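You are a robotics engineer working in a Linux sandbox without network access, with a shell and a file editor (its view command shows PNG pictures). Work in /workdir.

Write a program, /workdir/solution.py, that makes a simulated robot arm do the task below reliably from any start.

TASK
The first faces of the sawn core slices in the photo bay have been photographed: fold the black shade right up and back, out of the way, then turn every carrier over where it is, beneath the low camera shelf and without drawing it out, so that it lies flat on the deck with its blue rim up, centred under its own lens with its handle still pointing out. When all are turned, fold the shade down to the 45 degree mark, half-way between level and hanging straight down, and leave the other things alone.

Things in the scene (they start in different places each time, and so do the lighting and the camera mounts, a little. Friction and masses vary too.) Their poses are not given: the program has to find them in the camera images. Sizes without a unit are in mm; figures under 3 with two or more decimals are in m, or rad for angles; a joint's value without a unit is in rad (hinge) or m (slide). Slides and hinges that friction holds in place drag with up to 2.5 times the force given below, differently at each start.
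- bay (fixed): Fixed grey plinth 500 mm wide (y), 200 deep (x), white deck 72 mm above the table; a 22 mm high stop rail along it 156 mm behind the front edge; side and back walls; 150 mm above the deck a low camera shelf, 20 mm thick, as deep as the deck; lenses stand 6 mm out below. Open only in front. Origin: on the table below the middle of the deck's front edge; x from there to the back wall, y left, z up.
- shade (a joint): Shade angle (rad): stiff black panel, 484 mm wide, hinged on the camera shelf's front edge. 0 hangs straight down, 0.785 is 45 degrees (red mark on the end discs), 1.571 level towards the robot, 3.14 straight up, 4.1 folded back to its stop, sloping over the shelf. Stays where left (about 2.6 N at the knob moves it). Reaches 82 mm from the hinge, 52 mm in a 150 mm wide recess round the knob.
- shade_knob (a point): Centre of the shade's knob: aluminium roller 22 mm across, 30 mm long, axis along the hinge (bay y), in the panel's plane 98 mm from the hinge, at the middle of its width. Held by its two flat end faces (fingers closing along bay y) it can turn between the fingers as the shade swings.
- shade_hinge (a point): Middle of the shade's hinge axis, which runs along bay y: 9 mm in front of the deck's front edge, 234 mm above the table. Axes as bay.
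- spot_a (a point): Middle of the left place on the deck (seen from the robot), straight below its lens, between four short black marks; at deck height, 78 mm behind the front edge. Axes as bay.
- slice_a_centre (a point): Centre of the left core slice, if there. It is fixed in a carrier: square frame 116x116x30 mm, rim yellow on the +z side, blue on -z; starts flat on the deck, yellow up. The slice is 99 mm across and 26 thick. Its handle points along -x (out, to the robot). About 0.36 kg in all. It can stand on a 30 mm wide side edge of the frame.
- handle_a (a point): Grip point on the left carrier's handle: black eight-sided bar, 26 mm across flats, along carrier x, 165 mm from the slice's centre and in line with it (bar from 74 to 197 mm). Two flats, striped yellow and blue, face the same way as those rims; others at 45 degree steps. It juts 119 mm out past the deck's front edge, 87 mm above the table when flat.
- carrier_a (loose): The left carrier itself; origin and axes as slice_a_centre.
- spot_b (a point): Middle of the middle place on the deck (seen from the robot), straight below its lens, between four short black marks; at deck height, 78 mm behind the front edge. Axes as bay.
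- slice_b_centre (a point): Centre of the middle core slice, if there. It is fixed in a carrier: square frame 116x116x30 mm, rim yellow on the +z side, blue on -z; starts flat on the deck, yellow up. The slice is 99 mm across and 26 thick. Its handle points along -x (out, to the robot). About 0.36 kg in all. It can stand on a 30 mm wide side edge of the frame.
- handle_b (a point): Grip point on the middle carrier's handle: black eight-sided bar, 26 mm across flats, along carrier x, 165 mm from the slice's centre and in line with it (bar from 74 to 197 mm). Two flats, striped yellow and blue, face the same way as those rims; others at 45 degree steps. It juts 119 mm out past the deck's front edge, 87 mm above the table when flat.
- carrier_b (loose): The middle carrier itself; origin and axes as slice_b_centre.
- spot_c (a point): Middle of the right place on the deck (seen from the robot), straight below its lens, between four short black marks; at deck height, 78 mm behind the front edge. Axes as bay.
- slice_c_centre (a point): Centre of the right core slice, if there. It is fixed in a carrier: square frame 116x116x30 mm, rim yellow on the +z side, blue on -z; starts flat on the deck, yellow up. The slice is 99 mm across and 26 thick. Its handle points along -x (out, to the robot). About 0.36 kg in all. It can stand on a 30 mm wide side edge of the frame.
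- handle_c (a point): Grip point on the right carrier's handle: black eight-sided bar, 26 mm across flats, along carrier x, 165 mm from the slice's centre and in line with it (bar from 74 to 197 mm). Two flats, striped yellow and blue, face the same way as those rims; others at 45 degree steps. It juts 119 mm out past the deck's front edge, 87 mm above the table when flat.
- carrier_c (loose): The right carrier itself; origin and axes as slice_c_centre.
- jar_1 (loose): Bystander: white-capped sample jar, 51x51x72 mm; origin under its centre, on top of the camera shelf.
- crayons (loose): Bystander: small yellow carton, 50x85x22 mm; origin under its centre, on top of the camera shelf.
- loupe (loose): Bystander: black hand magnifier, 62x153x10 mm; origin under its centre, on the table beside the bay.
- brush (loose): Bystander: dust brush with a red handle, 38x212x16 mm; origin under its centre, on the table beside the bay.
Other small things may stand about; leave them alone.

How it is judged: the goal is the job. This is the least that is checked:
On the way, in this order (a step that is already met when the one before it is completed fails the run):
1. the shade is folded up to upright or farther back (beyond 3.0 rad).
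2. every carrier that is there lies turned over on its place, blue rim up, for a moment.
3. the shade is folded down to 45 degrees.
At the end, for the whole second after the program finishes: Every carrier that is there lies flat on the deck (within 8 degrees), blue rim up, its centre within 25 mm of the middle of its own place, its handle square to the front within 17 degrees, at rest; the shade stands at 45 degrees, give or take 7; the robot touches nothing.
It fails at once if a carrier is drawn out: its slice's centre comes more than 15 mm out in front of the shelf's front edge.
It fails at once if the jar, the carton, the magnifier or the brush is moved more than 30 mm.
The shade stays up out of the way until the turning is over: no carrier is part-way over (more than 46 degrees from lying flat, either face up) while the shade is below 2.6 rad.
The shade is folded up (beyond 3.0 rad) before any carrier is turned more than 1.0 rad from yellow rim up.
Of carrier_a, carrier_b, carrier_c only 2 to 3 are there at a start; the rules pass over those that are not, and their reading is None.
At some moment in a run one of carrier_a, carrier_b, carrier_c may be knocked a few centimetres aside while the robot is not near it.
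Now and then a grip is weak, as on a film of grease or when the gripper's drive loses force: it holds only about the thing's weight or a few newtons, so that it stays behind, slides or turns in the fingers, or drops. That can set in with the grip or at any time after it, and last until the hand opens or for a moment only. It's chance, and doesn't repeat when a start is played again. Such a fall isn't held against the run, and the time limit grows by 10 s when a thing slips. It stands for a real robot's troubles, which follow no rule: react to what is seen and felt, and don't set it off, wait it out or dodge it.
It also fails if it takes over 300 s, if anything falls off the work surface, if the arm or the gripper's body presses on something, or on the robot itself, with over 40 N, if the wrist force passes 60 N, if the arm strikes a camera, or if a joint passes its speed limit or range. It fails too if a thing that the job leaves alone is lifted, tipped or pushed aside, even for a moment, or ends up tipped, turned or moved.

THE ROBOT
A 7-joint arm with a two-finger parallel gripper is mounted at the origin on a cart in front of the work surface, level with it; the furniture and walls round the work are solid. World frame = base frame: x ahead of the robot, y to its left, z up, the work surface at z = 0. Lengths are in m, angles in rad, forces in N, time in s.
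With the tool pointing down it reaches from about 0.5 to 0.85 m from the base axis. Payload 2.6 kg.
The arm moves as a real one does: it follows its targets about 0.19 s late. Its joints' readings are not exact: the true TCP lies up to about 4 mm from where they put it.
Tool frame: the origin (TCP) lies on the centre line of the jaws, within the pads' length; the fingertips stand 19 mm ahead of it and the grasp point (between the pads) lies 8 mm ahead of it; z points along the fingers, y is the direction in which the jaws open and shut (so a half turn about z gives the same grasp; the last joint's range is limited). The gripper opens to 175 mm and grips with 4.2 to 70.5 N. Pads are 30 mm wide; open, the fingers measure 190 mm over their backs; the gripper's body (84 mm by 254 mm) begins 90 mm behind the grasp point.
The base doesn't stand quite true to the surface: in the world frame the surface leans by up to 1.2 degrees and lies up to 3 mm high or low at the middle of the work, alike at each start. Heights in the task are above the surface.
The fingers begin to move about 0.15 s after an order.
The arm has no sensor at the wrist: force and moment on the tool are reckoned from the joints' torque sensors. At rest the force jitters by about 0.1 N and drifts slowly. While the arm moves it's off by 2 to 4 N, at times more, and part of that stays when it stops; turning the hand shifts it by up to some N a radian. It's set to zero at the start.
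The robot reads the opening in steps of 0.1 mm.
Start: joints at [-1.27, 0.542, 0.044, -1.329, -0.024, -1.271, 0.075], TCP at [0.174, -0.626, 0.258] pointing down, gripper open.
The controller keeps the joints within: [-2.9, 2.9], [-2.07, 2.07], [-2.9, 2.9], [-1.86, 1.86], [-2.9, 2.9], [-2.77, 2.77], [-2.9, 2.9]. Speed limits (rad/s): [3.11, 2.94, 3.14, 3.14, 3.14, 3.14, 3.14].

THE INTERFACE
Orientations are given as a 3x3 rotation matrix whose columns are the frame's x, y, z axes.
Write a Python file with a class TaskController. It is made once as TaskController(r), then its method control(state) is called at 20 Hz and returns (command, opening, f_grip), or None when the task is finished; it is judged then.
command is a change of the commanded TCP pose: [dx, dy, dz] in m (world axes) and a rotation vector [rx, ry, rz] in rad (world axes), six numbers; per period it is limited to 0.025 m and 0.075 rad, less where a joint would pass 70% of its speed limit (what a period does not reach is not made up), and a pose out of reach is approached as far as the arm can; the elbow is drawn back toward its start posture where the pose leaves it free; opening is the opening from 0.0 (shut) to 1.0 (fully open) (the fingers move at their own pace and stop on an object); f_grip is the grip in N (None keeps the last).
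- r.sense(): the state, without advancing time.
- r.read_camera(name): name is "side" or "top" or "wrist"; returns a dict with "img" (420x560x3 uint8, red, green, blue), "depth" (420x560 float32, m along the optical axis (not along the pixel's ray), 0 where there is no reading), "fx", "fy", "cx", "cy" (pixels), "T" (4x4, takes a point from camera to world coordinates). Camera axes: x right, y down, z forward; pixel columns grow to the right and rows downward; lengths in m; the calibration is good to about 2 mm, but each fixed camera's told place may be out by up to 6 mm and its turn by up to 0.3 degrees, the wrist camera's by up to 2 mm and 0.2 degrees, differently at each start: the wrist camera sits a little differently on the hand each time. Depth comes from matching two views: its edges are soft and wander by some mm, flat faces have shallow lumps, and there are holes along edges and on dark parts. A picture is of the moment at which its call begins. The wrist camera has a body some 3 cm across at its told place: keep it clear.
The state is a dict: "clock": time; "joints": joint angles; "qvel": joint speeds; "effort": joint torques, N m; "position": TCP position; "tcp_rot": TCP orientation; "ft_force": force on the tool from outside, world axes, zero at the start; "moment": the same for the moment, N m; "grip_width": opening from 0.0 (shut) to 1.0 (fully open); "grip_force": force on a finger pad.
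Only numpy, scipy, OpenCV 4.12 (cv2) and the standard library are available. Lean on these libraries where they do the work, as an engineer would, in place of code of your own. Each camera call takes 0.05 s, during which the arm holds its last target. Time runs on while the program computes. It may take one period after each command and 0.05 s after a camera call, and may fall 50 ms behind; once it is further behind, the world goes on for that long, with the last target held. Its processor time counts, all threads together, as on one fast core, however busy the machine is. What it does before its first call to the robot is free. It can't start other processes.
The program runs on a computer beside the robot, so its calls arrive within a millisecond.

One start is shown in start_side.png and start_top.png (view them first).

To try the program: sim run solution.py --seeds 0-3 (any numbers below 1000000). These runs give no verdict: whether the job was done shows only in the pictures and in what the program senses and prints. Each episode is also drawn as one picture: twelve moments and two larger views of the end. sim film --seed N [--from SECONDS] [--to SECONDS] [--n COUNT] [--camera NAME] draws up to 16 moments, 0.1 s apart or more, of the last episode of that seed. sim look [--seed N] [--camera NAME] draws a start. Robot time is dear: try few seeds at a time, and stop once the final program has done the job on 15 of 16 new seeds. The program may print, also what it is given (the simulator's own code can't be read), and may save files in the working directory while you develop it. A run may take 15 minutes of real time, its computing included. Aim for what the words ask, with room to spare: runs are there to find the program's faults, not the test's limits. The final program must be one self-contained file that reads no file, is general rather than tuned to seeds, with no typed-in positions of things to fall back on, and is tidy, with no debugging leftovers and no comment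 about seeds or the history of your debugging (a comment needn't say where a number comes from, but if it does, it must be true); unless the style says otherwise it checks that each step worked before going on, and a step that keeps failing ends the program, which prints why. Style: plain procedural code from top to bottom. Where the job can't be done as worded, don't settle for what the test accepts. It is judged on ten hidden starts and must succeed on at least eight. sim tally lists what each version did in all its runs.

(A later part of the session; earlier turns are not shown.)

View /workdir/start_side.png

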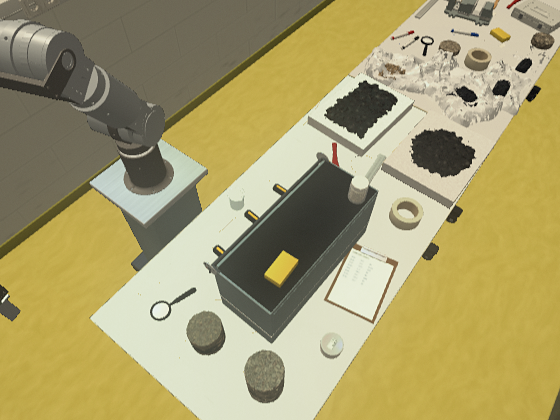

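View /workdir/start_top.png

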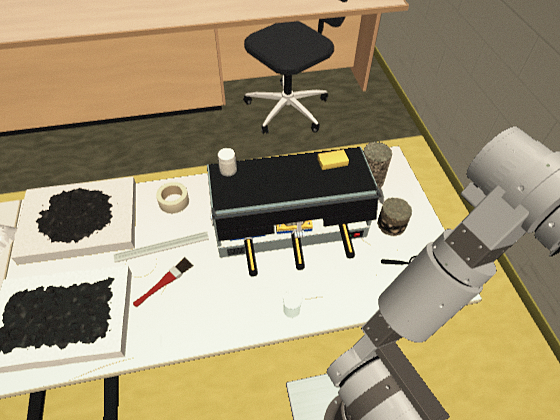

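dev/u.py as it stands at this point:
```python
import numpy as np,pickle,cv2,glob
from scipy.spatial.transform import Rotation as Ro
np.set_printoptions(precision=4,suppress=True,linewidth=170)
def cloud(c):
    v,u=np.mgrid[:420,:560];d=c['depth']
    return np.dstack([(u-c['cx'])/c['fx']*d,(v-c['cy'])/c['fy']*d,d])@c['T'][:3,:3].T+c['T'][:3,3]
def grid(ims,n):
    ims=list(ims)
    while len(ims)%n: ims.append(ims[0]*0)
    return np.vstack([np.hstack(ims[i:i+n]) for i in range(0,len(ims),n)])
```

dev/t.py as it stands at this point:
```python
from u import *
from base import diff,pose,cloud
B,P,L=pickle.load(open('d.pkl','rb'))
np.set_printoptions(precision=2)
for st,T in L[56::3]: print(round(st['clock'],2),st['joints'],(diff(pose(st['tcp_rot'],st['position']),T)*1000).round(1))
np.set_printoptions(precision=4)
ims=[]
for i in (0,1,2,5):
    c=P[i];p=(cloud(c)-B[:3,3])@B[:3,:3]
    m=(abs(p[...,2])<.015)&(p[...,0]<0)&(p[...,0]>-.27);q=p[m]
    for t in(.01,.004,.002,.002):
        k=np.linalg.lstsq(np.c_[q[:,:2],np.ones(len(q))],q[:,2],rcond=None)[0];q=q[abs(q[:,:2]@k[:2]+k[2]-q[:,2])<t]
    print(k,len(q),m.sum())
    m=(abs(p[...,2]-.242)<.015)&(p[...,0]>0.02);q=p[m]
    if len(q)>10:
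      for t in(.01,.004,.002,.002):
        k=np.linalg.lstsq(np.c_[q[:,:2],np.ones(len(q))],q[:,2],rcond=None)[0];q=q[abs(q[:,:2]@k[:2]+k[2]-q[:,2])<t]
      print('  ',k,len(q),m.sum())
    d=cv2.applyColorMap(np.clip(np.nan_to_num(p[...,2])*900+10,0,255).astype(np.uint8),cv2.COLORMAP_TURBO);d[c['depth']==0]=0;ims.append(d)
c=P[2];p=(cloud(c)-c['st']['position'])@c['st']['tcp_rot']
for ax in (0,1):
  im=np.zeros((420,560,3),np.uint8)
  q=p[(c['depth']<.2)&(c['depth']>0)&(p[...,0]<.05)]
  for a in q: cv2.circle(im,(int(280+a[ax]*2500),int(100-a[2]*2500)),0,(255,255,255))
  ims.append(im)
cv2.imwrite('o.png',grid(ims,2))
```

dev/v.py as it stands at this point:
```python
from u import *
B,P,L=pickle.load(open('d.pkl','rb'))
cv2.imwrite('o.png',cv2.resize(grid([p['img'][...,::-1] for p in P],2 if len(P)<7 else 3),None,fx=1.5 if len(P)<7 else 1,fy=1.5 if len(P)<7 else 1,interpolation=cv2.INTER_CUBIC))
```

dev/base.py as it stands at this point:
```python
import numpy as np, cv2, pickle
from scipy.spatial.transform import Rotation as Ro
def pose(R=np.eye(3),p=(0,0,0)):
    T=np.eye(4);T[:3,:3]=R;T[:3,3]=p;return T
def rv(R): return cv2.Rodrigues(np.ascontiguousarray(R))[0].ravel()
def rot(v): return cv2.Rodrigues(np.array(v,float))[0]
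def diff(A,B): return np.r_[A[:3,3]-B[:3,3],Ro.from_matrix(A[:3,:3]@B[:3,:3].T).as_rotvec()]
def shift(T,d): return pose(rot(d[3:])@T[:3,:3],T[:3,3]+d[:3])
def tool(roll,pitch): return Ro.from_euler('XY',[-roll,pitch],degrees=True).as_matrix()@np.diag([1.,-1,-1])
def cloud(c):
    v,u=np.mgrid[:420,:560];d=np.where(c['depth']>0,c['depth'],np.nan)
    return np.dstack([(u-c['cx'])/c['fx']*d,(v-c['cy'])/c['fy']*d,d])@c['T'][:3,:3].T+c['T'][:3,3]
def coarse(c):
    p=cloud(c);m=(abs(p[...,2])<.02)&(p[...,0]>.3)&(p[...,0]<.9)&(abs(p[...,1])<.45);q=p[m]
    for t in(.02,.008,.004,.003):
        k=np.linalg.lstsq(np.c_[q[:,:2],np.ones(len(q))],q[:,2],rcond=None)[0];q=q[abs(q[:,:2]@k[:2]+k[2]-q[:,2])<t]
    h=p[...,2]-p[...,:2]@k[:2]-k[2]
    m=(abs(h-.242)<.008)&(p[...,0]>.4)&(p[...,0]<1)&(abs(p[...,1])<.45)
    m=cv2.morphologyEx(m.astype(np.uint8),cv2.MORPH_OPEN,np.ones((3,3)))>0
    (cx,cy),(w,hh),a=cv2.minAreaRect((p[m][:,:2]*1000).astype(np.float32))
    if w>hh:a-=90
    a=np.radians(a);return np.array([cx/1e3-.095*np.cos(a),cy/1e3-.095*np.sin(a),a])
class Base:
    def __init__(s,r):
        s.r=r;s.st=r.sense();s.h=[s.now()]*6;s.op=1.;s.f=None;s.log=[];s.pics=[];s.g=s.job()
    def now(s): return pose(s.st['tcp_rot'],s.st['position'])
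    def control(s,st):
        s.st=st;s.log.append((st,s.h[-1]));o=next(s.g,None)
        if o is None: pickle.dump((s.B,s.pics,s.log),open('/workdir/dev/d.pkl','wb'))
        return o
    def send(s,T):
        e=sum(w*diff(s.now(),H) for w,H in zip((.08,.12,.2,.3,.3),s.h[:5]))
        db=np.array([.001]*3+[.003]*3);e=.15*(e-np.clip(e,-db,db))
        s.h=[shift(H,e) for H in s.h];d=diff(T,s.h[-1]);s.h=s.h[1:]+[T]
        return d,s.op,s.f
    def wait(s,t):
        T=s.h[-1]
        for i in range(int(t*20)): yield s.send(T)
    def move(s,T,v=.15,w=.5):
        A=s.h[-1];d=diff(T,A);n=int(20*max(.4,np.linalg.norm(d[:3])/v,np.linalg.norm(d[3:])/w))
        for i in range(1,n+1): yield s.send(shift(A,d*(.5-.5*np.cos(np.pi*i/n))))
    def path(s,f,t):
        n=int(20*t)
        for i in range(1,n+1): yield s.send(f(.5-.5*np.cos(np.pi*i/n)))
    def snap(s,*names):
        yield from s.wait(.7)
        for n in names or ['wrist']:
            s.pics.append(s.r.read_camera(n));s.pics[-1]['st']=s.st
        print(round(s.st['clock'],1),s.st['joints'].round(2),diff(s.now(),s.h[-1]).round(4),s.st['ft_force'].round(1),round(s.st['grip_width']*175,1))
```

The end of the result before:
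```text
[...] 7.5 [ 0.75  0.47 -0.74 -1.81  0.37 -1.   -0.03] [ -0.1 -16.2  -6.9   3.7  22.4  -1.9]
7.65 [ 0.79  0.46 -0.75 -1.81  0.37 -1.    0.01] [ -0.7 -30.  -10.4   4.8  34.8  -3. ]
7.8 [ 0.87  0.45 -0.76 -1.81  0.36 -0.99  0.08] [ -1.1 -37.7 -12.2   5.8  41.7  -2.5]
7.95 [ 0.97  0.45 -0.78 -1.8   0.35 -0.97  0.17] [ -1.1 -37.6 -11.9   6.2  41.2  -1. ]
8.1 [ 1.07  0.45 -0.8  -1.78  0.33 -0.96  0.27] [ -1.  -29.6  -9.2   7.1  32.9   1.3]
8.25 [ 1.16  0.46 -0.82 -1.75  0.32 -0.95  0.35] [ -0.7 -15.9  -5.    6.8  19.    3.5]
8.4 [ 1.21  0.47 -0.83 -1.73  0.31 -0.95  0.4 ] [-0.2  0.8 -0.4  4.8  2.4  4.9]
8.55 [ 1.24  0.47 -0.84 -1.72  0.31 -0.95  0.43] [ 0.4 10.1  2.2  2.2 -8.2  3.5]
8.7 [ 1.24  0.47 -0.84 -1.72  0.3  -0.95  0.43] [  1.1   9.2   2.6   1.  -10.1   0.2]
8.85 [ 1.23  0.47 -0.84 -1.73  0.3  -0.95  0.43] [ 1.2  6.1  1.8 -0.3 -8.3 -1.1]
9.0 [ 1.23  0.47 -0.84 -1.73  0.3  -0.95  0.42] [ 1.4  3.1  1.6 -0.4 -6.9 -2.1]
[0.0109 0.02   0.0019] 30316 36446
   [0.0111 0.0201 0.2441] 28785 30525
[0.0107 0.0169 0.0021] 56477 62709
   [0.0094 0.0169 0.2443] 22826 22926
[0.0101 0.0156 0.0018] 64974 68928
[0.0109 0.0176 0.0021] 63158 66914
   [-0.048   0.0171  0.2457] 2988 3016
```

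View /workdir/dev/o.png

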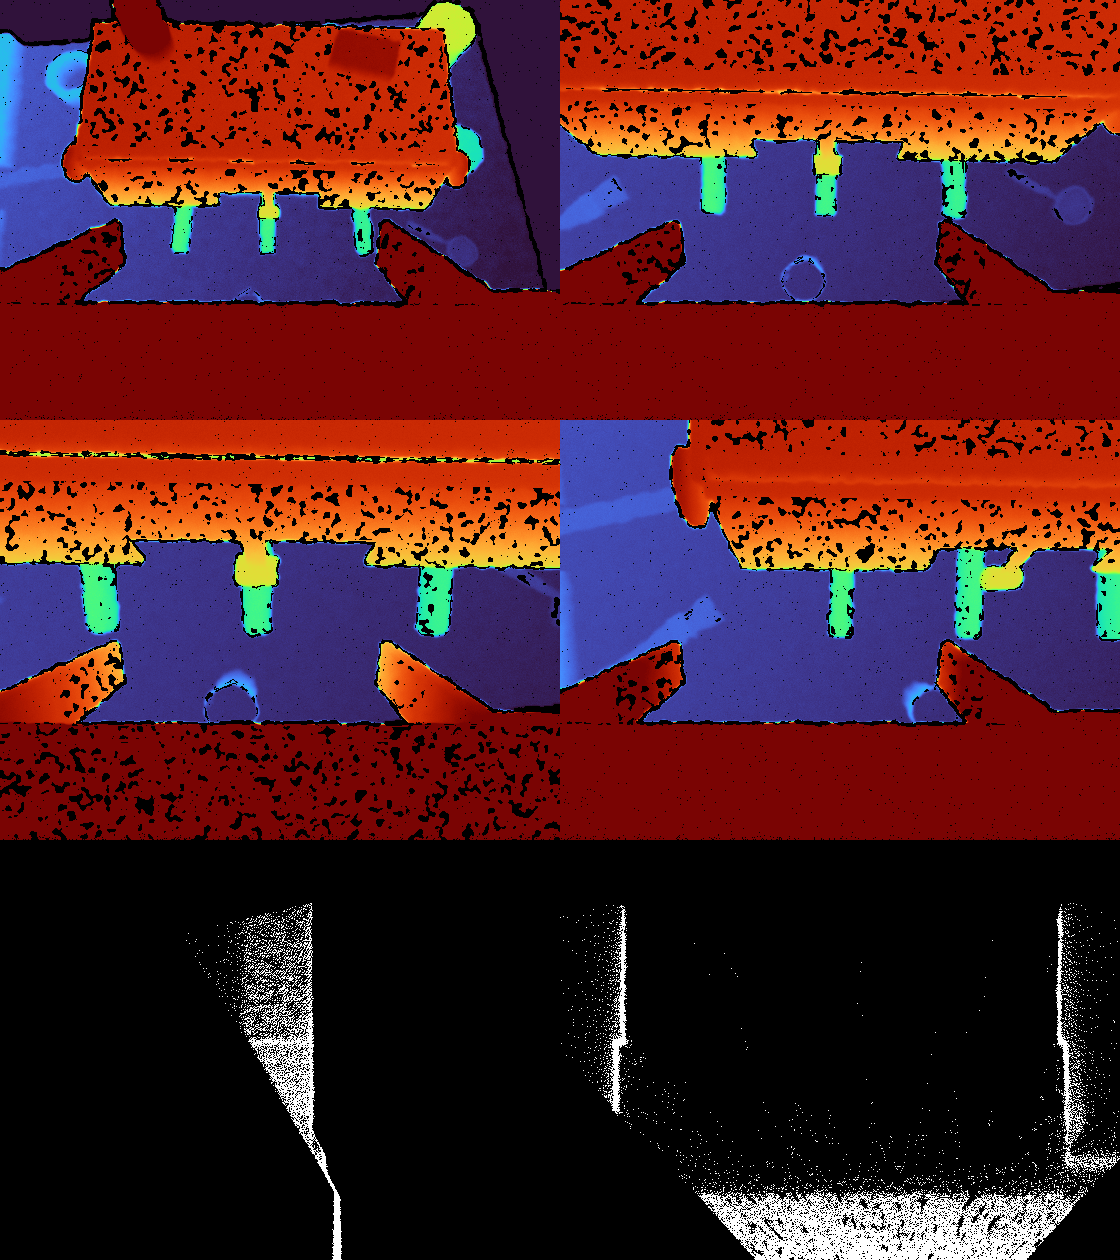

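```bash
cd /workdir/dev; cp d.pkl d3.pkl; cat > t.py <<'E'
from u import *
from base import diff,pose,cloud,rot
from scipy.optimize import nnls,least_squares
c,log=pickle.load(open('d1.pkl','rb'))
seq=[]
for v in ([0,0,.01],[.01,.003,0],[0,0,0],[0,.01,0]): seq+=[v]*25+[[0,0,0]]*8
C=np.vstack([np.zeros((12,3)),np.cumsum(seq,0)]);M=np.array([s['position']-log[0]['position'] for s in log[1:len(seq)+1]])
A=np.stack([C[12-k:len(C)-k].ravel() for k in range(10)],1);print(nnls(A,M.ravel()))
B,P,L=pickle.load(open('d3.pkl','rb'))
B=B@pose(rot([.018,-.0108,0]),[0,0,.002])
ims=[]
for i in (0,1,2,5):
    c=P[i];p=(cloud(c)-B[:3,3])@B[:3,:3];x,y,z=p.transpose(2,0,1)
    m=(abs(y)>.09)&(abs(y)<.22)&(z>.18)&(z<.215)&(x>-.08)&(x<.02);q=p[m]
    for t in(.005,.002,.002):
        k=np.linalg.lstsq(np.c_[q[:,1],q[:,2]-.234,np.ones(len(q))],q[:,0],rcond=None)[0];q=q[abs(q[:,1]*k[0]+(q[:,2]-.234)*k[1]+k[2]-q[:,0])<t]
    print('panel',k,np.arctan(k[1]))
    r=np.hypot(x-k[2]-.002,z-.234);m=(abs(y)<.04)&(r>.088)&(r<.112)&(x<0)&(z<.2);q=p[m];yy=np.percentile(q[:,1],[5,95]);q=q[abs(q[:,1]-yy.mean())<.011]
    o=least_squares(lambda c:np.hypot(q[:,0]-c[0],q[:,2]-c[1])-.011,q.mean(0)[[0,2]]-[0,.008],loss='soft_l1',f_scale=.001).x
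    print(' knob',yy,yy.mean(),o,np.hypot(o[0]-k[2]-.002,o[1]-.234),np.arctan2(k[2]+.002-o[0],.234-o[1]))
    if i==0:
        m=(abs(z-.242)<.004)&(x>.03)&(abs(y)<.3)&(x<.25);print(cv2.minAreaRect((p[m][:,:2]*1000).astype(np.float32)))
    im=np.full((700,700,3),128,np.uint8)
    m=(abs(y)<.01)|((abs(y)>.235)&(abs(y)<.3)&(z>.15))
    for a,col in zip(p[m],c['img'][m]): cv2.circle(im,(int(450+a[0]*3000),int(850-a[2]*3000)),1,col[::-1].tolist(),-1)
    ims.append(im)
    m=(z>.25)&(z<.28)&(abs(x)<.03)&(y>.2)
    if m.any():print('disc',np.percentile(p[m],[2,98],axis=0))
cv2.imwrite('o.png',grid(ims,2))
E
python3 t.py
```

View /workdir/dev/o.png

```text
(array([0.    , 0.    , 0.1413, 0.3268, 0.3054, 0.2029, 0.0107, 0.    , 0.    , 0.0148]), 0.016782875272325602)
panel [ 0.0112  0.5343 -0.015 ] 0.49072451888724256
 knob [-0.0133  0.0133] 1.8830289796872325e-05 [-0.0575  0.1467] 0.0979736722792377 0.471903599538757
((121.55408477783203, -1.3580169677734375), (495.3085632324219, 190.37039184570312), 89.11373138427734)
disc [[-0.0209  0.244   0.2501]
 [ 0.0006  0.2512  0.2547]]
panel [ 0.0124  0.529  -0.0155] 0.48656156087485414
 knob [-0.0126  0.0127] 4.125137427444733e-05 [-0.0584  0.1468] 0.09814072973554665 0.47581988508082185
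panel [ 0.0112  0.5403 -0.0149] 0.49537968453888753
 knob [-0.0138  0.0132] -0.0003360929492928341 [-0.0587  0.1466] 0.09868830824744354 0.4826962286350047
panel [ 0.0101  0.5419 -0.0157] 0.4965775077899679
 knob [-0.0153  0.0158] 0.00027623121338093623 [-0.0596  0.1466] 0.0987205882884786 0.4830891703390121
disc [[-0.0255  0.2478  0.2502]
 [ 0.003   0.2523  0.2566]]
```

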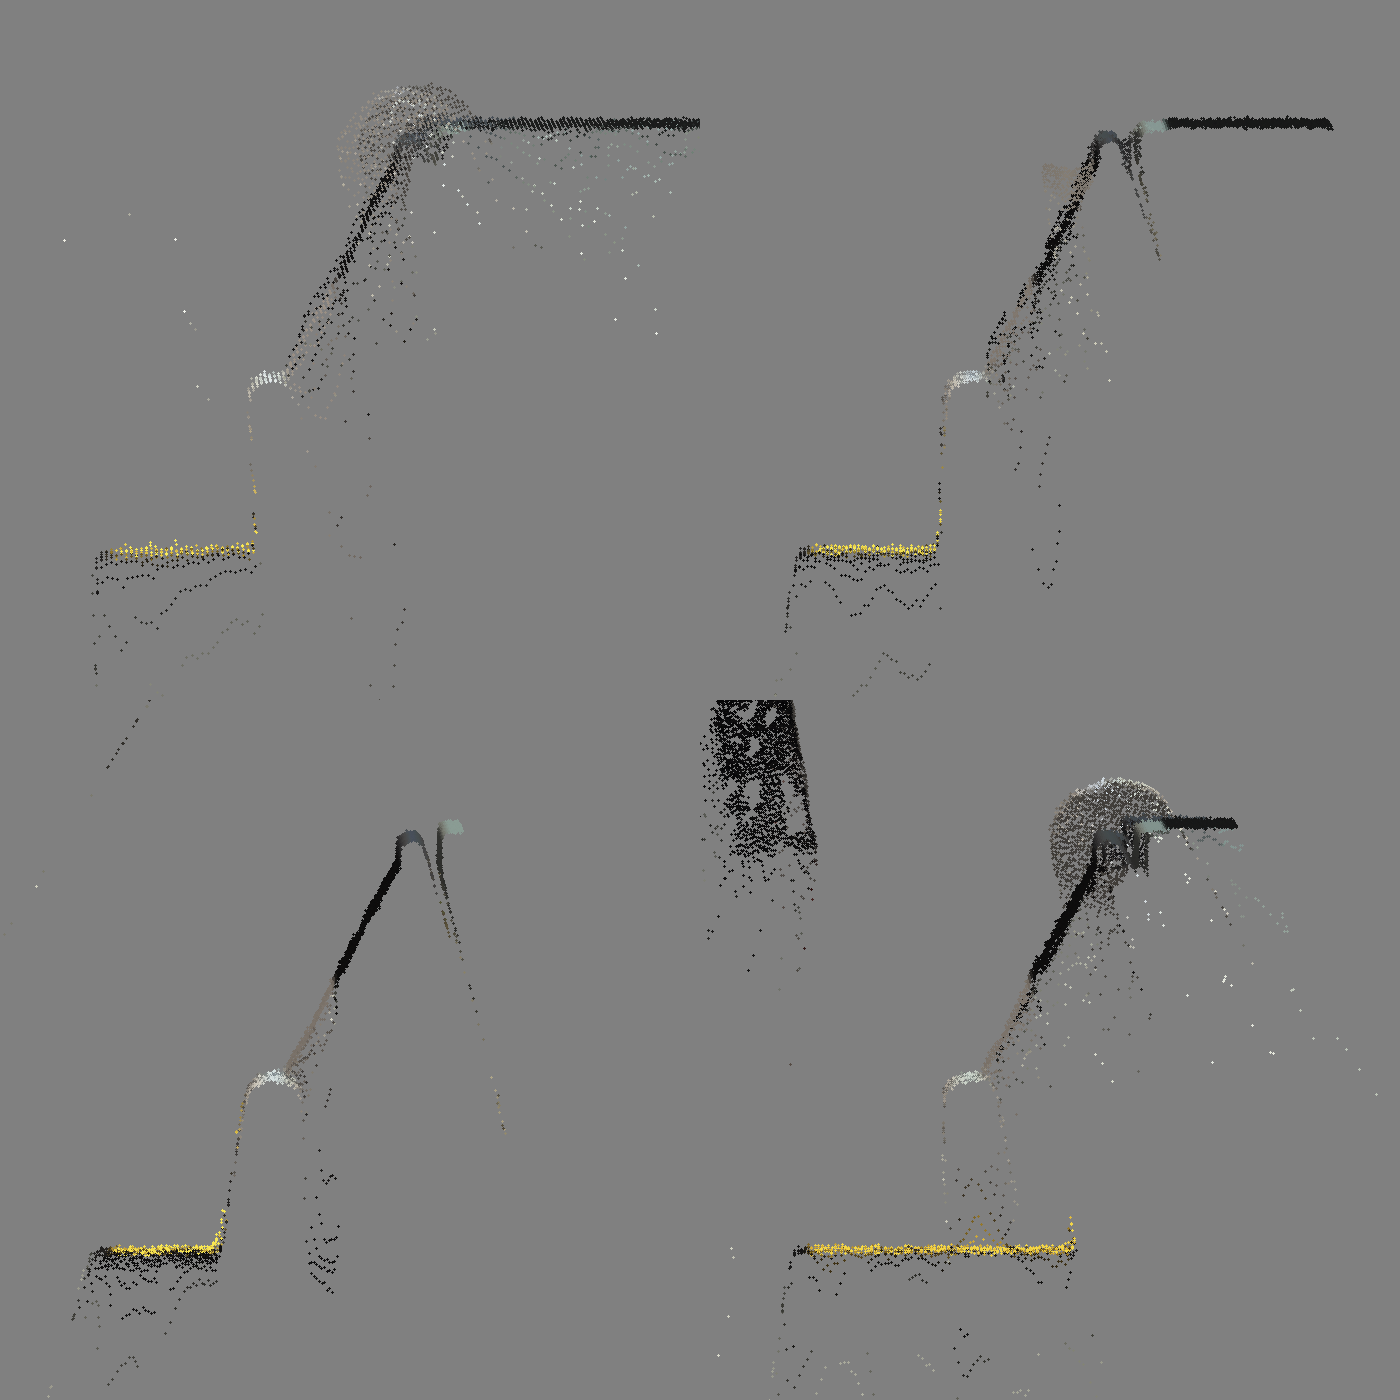

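```bash
cd /workdir; sed -i 's/zip((.08,.12,.2,.3,.3),s.h\[:5\])/zip((.22,.31,.33,.14),s.h[:4])/' dev/base.py
cat > dev/shade.txt <<'E'
class TaskController(Base):
    def job(s):
        B=pose(rot([0,0,-.11208586]),[.56209068,.03700458,0])@pose(rot([.018,-.0108,0]),[0,0,.002])@pose(rot([0,0,-.0112]),[-.0045,0,0]);s.B=B
        def hand(p,ro,pi,ahead=.008):
            R=tool(ro,pi);return B@pose(R,np.array(p)-R[:,2]*ahead)
        def knob(a,back=0):
            return hand([-.009-.098*np.sin(a),0,.234-.098*np.cos(a)],0,-np.interp(a,[0,.75],[33,-8]),.010+back)
        yield from s.move(shift(s.h[-1],np.array([0.05,0.05,.18,0,0,0])),.25)
        yield from s.move(B@pose(tool(0,-18),[-.12,0,.42]),.2,.5);yield from s.snap()
        s.op=.07/.175
        yield from s.move(knob(.485,.12));yield from s.move(knob(.485),.08);yield from s.snap()
        s.op=0;s.f=25;yield from s.wait(.6);yield from s.snap()
        yield from s.path(lambda t:knob(.485+t*3.5),7);yield from s.snap()
        s.op=.07/.175;yield from s.wait(.6)
        yield from s.move(knob(3.985,.1));s.op=1
        yield from s.move(B@pose(tool(0,-18),[-.12,0,.42]));yield from s.snap()
        yield from s.move(B@pose(tool(0,-15),[-.22,0,.40]),.08);yield from s.snap()
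        yield from s.move(B@pose(tool(0,-8),[-.17,0,.30]),.08);yield from s.snap()
        yield from s.move(B@pose(tool(0,-3),[-.12,0,.17]),.08);yield from s.snap()
        yield from s.move(B@pose(tool(0,-10),[-.15,.22,.22]),.08);yield from s.snap()
E
cat dev/base.py dev/shade.txt > dev/p4.py; sim run dev/p4.py --seeds 2; cd dev; python3 v.py; cat > l.py <<'E'
from u import *
import sys
from base import diff,pose
B,P,L=pickle.load(open('d.pkl','rb'))
np.set_printoptions(precision=2)
a,b,n=map(float,sys.argv[1:])
for i in range(6,len(L),int(n)):
    st=L[i][0];T=pose(st['tcp_rot'],st['position']);e=sum(w*diff(T,L[i-k][1]) for w,k in zip((.22,.31,.33,.14),(5,4,3,2)))
    if a<st['clock']<b:print(round(st['clock'],2),st['joints'][[0,2,3]],(e*1000).round(0),st['ft_force'].round(1),st['moment'],round(st['grip_width']*175,1),round(st['grip_force']))
E
python3 l.py 7 32 7
```

View /workdir/dev/o.png

```text
seed 2: ran (31.75 s)
  peaks (forces smoothed over 0.04 s; joint_speed as a share of its limit): {'wrist_N': 43.74, 'joint_speed': 0.7}
  printed:
    4.7 [ 0.21 -0.16  0.05 -1.85 -0.11 -1.15  0.42] [ 0.0007  0.0006  0.0003 -0.0001 -0.0001  0.0015] [0.4 1.3 2.2] 175.0
    7.9 [ 0.59  0.48 -0.56 -1.86  0.35 -0.77 -0.02] [0.0003 0.0005 0.0002 0.0003 0.0002 0.0014] [-1.5  2.2 -0.3] 70.0
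    9.2 [ 0.59  0.48 -0.56 -1.86  0.35 -0.77 -0.02] [ 0.0001  0.     -0.     -0.0004  0.0004  0.0015] [-0.6 -0.3  0. ] 29.9
    17.0 [ 0.09  0.55 -0.02 -1.18  0.05 -1.52  0.19] [ 0.004  -0.0005  0.0011 -0.0014 -0.0105  0.0003] [29.1 -1.7 31.2] 29.9
    20.3 [ 0.35 -0.15 -0.06 -1.84 -0.13 -1.15  0.45] [-0.0005  0.0001  0.     -0.0003 -0.0022  0.0009] [-0.4  1.2 -1. ] 175.0
    22.3 [ 1.48 -0.32 -0.69 -1.86 -0.4  -1.38  0.98] [ 0.0147  0.0042  0.0175 -0.0024  0.0204 -0.0016] [0.4 1.3 0.5] 175.0
    24.4 [ 1.36  0.34 -1.28 -1.86  0.36 -1.05  0.09] [ 0.002   0.001   0.0015  0.0003  0.0003 -0.0009] [0.5 1.1 1.1] 175.0
    26.9 [ 0.92  0.69 -1.08 -1.86  0.75 -0.99 -0.36] [-0.0011  0.     -0.0008  0.0003  0.0037 -0.0029] [-1.5 -0.6 -0.4] 175.0
    30.4 [ 1.42  0.78 -1.21 -1.69  0.76 -1.05  0.16] [0.0006 0.001  0.0002 0.0003 0.0001 0.0002] [-0.9  0.9  0.3] 175.0
seed 2 drawn, picture: /workdir/pics/film_15_2.png
1 run
7.35 [ 0.59 -0.56 -1.86] [ 0.  0.  1. -0.  1.  1.] [-1.5  2.4 -0. ] [-0.1   0.09 -0.16] 70.0 0
7.7 [ 0.59 -0.56 -1.86] [ 0.  0.  0.  1. -0.  1.] [-1.3  2.2 -0.1] [-0.07  0.1  -0.13] 70.0 0
8.1 [ 0.59 -0.56 -1.86] [0. 0. 0. 0. 0. 1.] [-1.1  2.   0.2] [-0.08  0.11 -0.12] 70.0 0
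8.45 [ 0.59 -0.56 -1.86] [ 0.  0. -0. -1.  0.  2.] [-0.7  0.7  0.4] [-0.39  0.09 -0.  ] 29.9 25
8.8 [ 0.59 -0.56 -1.86] [ 0.  0. -0. -1.  0.  2.] [-0.7  0.3  0.5] [-0.47  0.09 -0.  ] 29.9 25
9.15 [ 0.59 -0.56 -1.86] [ 0.  0. -0. -0.  0.  1.] [-0.6 -0.2  0. ] [-0.62  0.11  0.02] 29.9 25
9.55 [ 0.59 -0.56 -1.86] [ 0.  0. -0. -1. -0.  1.] [ 1.1 -2.  -1.2] [-0.99 -0.32 -0.05] 29.9 25
9.9 [ 0.57 -0.55 -1.84] [ 0. -0. -0. -1. -1.  1.] [ 3.  -2.9 -6.1] [-0.97 -0.69  0.16] 29.9 25
10.25 [ 0.55 -0.54 -1.79] [ 1. -0. -0. -1. -2.  1.] [ 3.7 -4.4 -5.7] [-1.15 -0.87  0.23] 29.9 25
10.6 [ 0.5  -0.52 -1.72] [ 1. -0. -0. -2. -4.  1.] [ 4.3 -4.6 -5.5] [-1.36 -1.16  0.34] 29.9 25
10.95 [ 0.49 -0.51 -1.69] [ 2. -1. -1. -1. -2. -0.] [ 7.1 -4.6 -9. ] [-1.14 -1.43  0.31] 29.9 25
11.3 [ 0.5  -0.51 -1.7 ] [ 2. -1. -1. -2. -1.  1.] [ 7.5 -4.4 -6.7] [-1.52 -1.59  0.28] 29.9 25
11.65 [ 0.52 -0.53 -1.7 ] [ 1. -1. -1. -2. -2.  0.] [ 9.7 -4.9 -8.3] [-1.35 -2.2   0.25] 29.9 25
12.0 [ 0.54 -0.53 -1.69] [ 1. -1. -1. -2. -1.  0.] [ 9.6 -5.4 -9.5] [-1.5  -2.03  0.3 ] 29.9 25
12.35 [ 0.53 -0.53 -1.65] [-0. -1. -1. -2.  0.  0.] [  8.5  -5.6 -11.9] [-1.54 -1.84  0.31] 29.9 25
12.7 [ 0.51 -0.5  -1.6 ] [-1. -0. -2. -2.  3.  0.] [  4.4  -6.4 -13.4] [-1.56 -1.44  0.2 ] 29.9 25
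13.05 [ 0.45 -0.45 -1.54] [-3. -0. -2. -2.  7.  0.] [  1.7  -4.3 -15.2] [-1.46 -0.46  0.32] 29.9 25
13.4 [ 0.39 -0.39 -1.46] [-4. -0. -0. -0.  9.  0.] [ -5.8  -4.9 -10.4] [-1.24  0.94  0.22] 29.9 25
13.75 [ 0.33 -0.33 -1.39] [-4. -0.  1. -0. 10.  0.] [-11.5  -2.    1.3] [-0.78  2.87  0.28] 29.9 25
14.1 [ 0.28 -0.28 -1.32] [-2. -0.  2. -0.  3.  0.] [-11.2  -1.6  11.7] [-0.71  3.06  0.22] 29.9 25
14.45 [ 0.23 -0.22 -1.26] [ 0. -0.  3. -1. -2.  1.] [-7.9 -1.5 18.2] [-0.59  2.41  0.15] 29.9 25
14.8 [ 0.19 -0.18 -1.22] [ 2. -1.  3. -1. -8.  1.] [-3.9 -1.4 21.3] [-0.54  1.33  0.03] 29.9 25
15.15 [ 0.16 -0.14 -1.19] [ 3. -1.  2. -1. -9.  1.] [ 1.5 -1.1 25.6] [-0.58  0.17 -0.02] 29.9 25
15.5 [ 0.14 -0.11 -1.18] [  4.  -1.   2.  -1. -10.   1.] [ 8.  -0.2 28.2] [-0.7  -0.91  0.02] 29.9 25
15.85 [ 0.12 -0.08 -1.17] [  4.  -0.   2.  -1. -10.   1.] [12.1 -0.1 28.4] [-0.58 -2.01 -0.06] 29.9 25
16.2 [ 0.11 -0.06 -1.17] [  3.  -0.   2.  -1. -10.   1.] [16.2 -0.7 30.2] [-0.62 -2.68 -0.02] 29.9 25
16.55 [ 0.1  -0.04 -1.17] [  4.  -1.   1.  -1. -10.   0.] [22.2 -1.2 32.8] [-0.52 -3.69  0.01] 29.9 25
16.9 [ 0.09 -0.02 -1.17] [  4.  -1.   1.  -1. -10.   0.] [27.4 -1.5 31.7] [-0.59 -5.   -0.04] 29.9 25
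17.3 [ 0.08 -0.01 -1.19] [-7.  1. -3.  2. 23.  1.] [-1.   1.1 -0.9] [-0.07 -0.05  0.03] 47.4 0
17.65 [ 0.07  0.01 -1.19] [-5.  1. -4.  1. 18.  1.] [ 0.4  1.4 -0.8] [-0.03 -0.2  -0.  ] 70.0 0
18.0 [ 0.06  0.02 -1.15] [-2.  0. -0.  0.  8.  1.] [ 0.5  1.6 -1.9] [-0.02 -0.17  0.03] 70.0 0
18.35 [ 0.04  0.06 -0.96] [ 0.  0. -1.  1. -5.  1.] [0.2 1.9 1.2] [-0.1  -0.17 -0.02] 70.0 0
18.7 [ 0.04  0.06 -1.02] [-1. -1. -3. -1.  4.  1.] [ 0.7  1.3 -0. ] [-0.12 -0.23 -0.04] 128.7 0
19.05 [ 0.13 -0.01 -1.36] [-0. -0. -0. -1.  7. -1.] [-0.1  0.7 -0.6] [ 0.03  0.02 -0.04] 174.9 0
19.4 [ 0.25 -0.04 -1.69] [-1. -0.  1. -1.  7. -0.] [-1.3  0.6  0.1] [ 0.05  0.3  -0.05] 175.0 0
19.75 [ 0.33 -0.05 -1.83] [-1. -0.  1.  0.  2.  2.] [-0.3  0.8 -0.1] [0.03 0.49 0.04] 175.0 0
20.1 [ 0.35 -0.06 -1.84] [-0.  0.  0. -0. -2.  0.] [-0.2  1.2 -0.9] [ 0.05  0.37 -0.03] 175.0 0
20.5 [ 0.35 -0.06 -1.84] [-1.  0.  0. -0. -2.  1.] [ 0.   1.2 -1. ] [ 0.07  0.36 -0.04] 175.0 0
20.85 [ 0.46 -0.14 -1.85] [-1.  0.  0. -0. -3. -1.] [-0.1  1.  -0.1] [ 0.01  0.35 -0.05] 175.0 0
21.2 [ 1.1  -0.56 -1.86] [  6.  -1.   6.  -0. -11.  -4.] [-1.7  0.8  0.5] [-0.03  0.34 -0.13] 175.0 0
21.55 [ 1.46 -0.7  -1.86] [18.  3. 15.  4.  4.  6.] [-0.   1.5  0.1] [-0.02  0.35 -0.03] 175.0 0
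21.9 [ 1.47 -0.69 -1.86] [17.  2. 18. -2. 16. -4.] [ 0.2  0.2 -0. ] [0.02 0.33 0.01] 175.0 0
22.25 [ 1.48 -0.69 -1.86] [15.  4. 17. -2. 20. -2.] [0.3 1.2 0.4] [-0.04  0.32 -0.  ] 175.0 0
22.65 [ 1.49 -0.7  -1.86] [14.  5. 17. -1. 22.  0.] [-1.1  0.9  0.6] [-0.    0.29 -0.09] 175.0 0
23.0 [ 1.49 -0.82 -1.86] [15.  4. 17. -3. 23. -1.] [-0.9  1.6  1.5] [-0.12  0.28 -0.1 ] 175.0 0
23.35 [ 1.59 -1.15 -1.86] [ 8.  2. 10. -2. 27.  1.] [-0.7  1.5 -0.2] [-0.15  0.2  -0.11] 175.0 0
23.7 [ 1.38 -1.19 -1.86] [ 4.  2.  7. -9.  5. -3.] [-0.6  1.4  0.5] [-0.09  0.16 -0.08] 175.0 0
24.05 [ 1.35 -1.24 -1.86] [ 4.  0.  3. -2.  0. -3.] [-0.   1.9  1.6] [-0.19  0.21 -0.05] 175.0 0
24.4 [ 1.36 -1.28 -1.86] [ 2.  1.  2.  0.  0. -1.] [0.5 1.1 1.1] [-0.11  0.23  0.01] 175.0 0
24.8 [ 1.35 -1.29 -1.86] [1. 2. 1. 2. 1. 1.] [-0.7  0.5  1.1] [-0.07  0.18 -0.06] 175.0 0
25.15 [ 1.23 -1.27 -1.86] [ 1.  1.  2.  0.  1. -1.] [ 0.3  1.4 -0.6] [0.02 0.17 0.01] 175.0 0
25.5 [ 1.09 -1.23 -1.86] [ 1.  0.  1. -2.  1. -3.] [-1.   0.9  1.2] [-0.11  0.11 -0.08] 175.0 0
25.85 [ 0.98 -1.14 -1.86] [ 0.  0.  1. -1.  2. -2.] [-0.2  1.3 -0.3] [-0.04  0.06 -0.05] 175.0 0
26.2 [ 0.92 -1.09 -1.86] [-1. -0.  0.  0.  4. -3.] [-0.5  0.2  0.1] [-0.06  0.06 -0.05] 175.0 0
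26.55 [ 0.92 -1.08 -1.86] [-1.  0. -1.  0.  4. -3.] [-1.4 -0.1 -1.1] [ 0.08 -0.01 -0.1 ] 175.0 0
26.95 [ 0.92 -1.08 -1.86] [-1.  0. -1.  0.  4. -3.] [-1.6 -0.4 -0.5] [ 0.04  0.   -0.11] 175.0 0
27.3 [ 0.93 -1.09 -1.86] [ 0.  0. -0.  0.  2. -3.] [-1.1  0.2  0.2] [-0.05  0.03 -0.1 ] 175.0 0
27.65 [ 0.98 -1.1  -1.85] [ 1.  0.  0. -0. -0. -1.] [-0.1  1.3  0.9] [-0.12  0.11 -0.03] 175.0 0
28.0 [ 1.07 -1.13 -1.84] [ 1.  0.  0. -0.  0. -1.] [ 0.7  1.3 -0.8] [-0.01  0.12  0.02] 175.0 0
28.35 [ 1.18 -1.17 -1.82] [ 1.  0. -0. -0.  0. -1.] [0.1 1.3 0.6] [-0.09  0.14 -0.03] 175.0 0
28.7 [ 1.28 -1.2  -1.78] [ 1.  0. -0. -0.  0. -1.] [ 0.8 -0.2  0.5] [-0.02  0.21  0.07] 175.0 0
29.05 [ 1.35 -1.22 -1.74] [ 1. -0. -0.  0.  1. -1.] [-0.6  1.   0.3] [-0.02  0.18 -0.06] 175.0 0
29.4 [ 1.4  -1.23 -1.71] [ 1. -0. -0.  0.  0. -1.] [-1.3  1.6  0.4] [-0.05  0.17 -0.14] 175.0 0
29.75 [ 1.42 -1.23 -1.69] [ 1. -1.  0. -1.  0. -2.] [-1.   1.1  0.4] [-0.02  0.19 -0.09] 175.0 0
30.1 [ 1.42 -1.22 -1.69] [ 1.  1.  0.  0.  0. -1.] [-1.   0.5 -0. ] [ 0.    0.19 -0.09] 175.0 0
```

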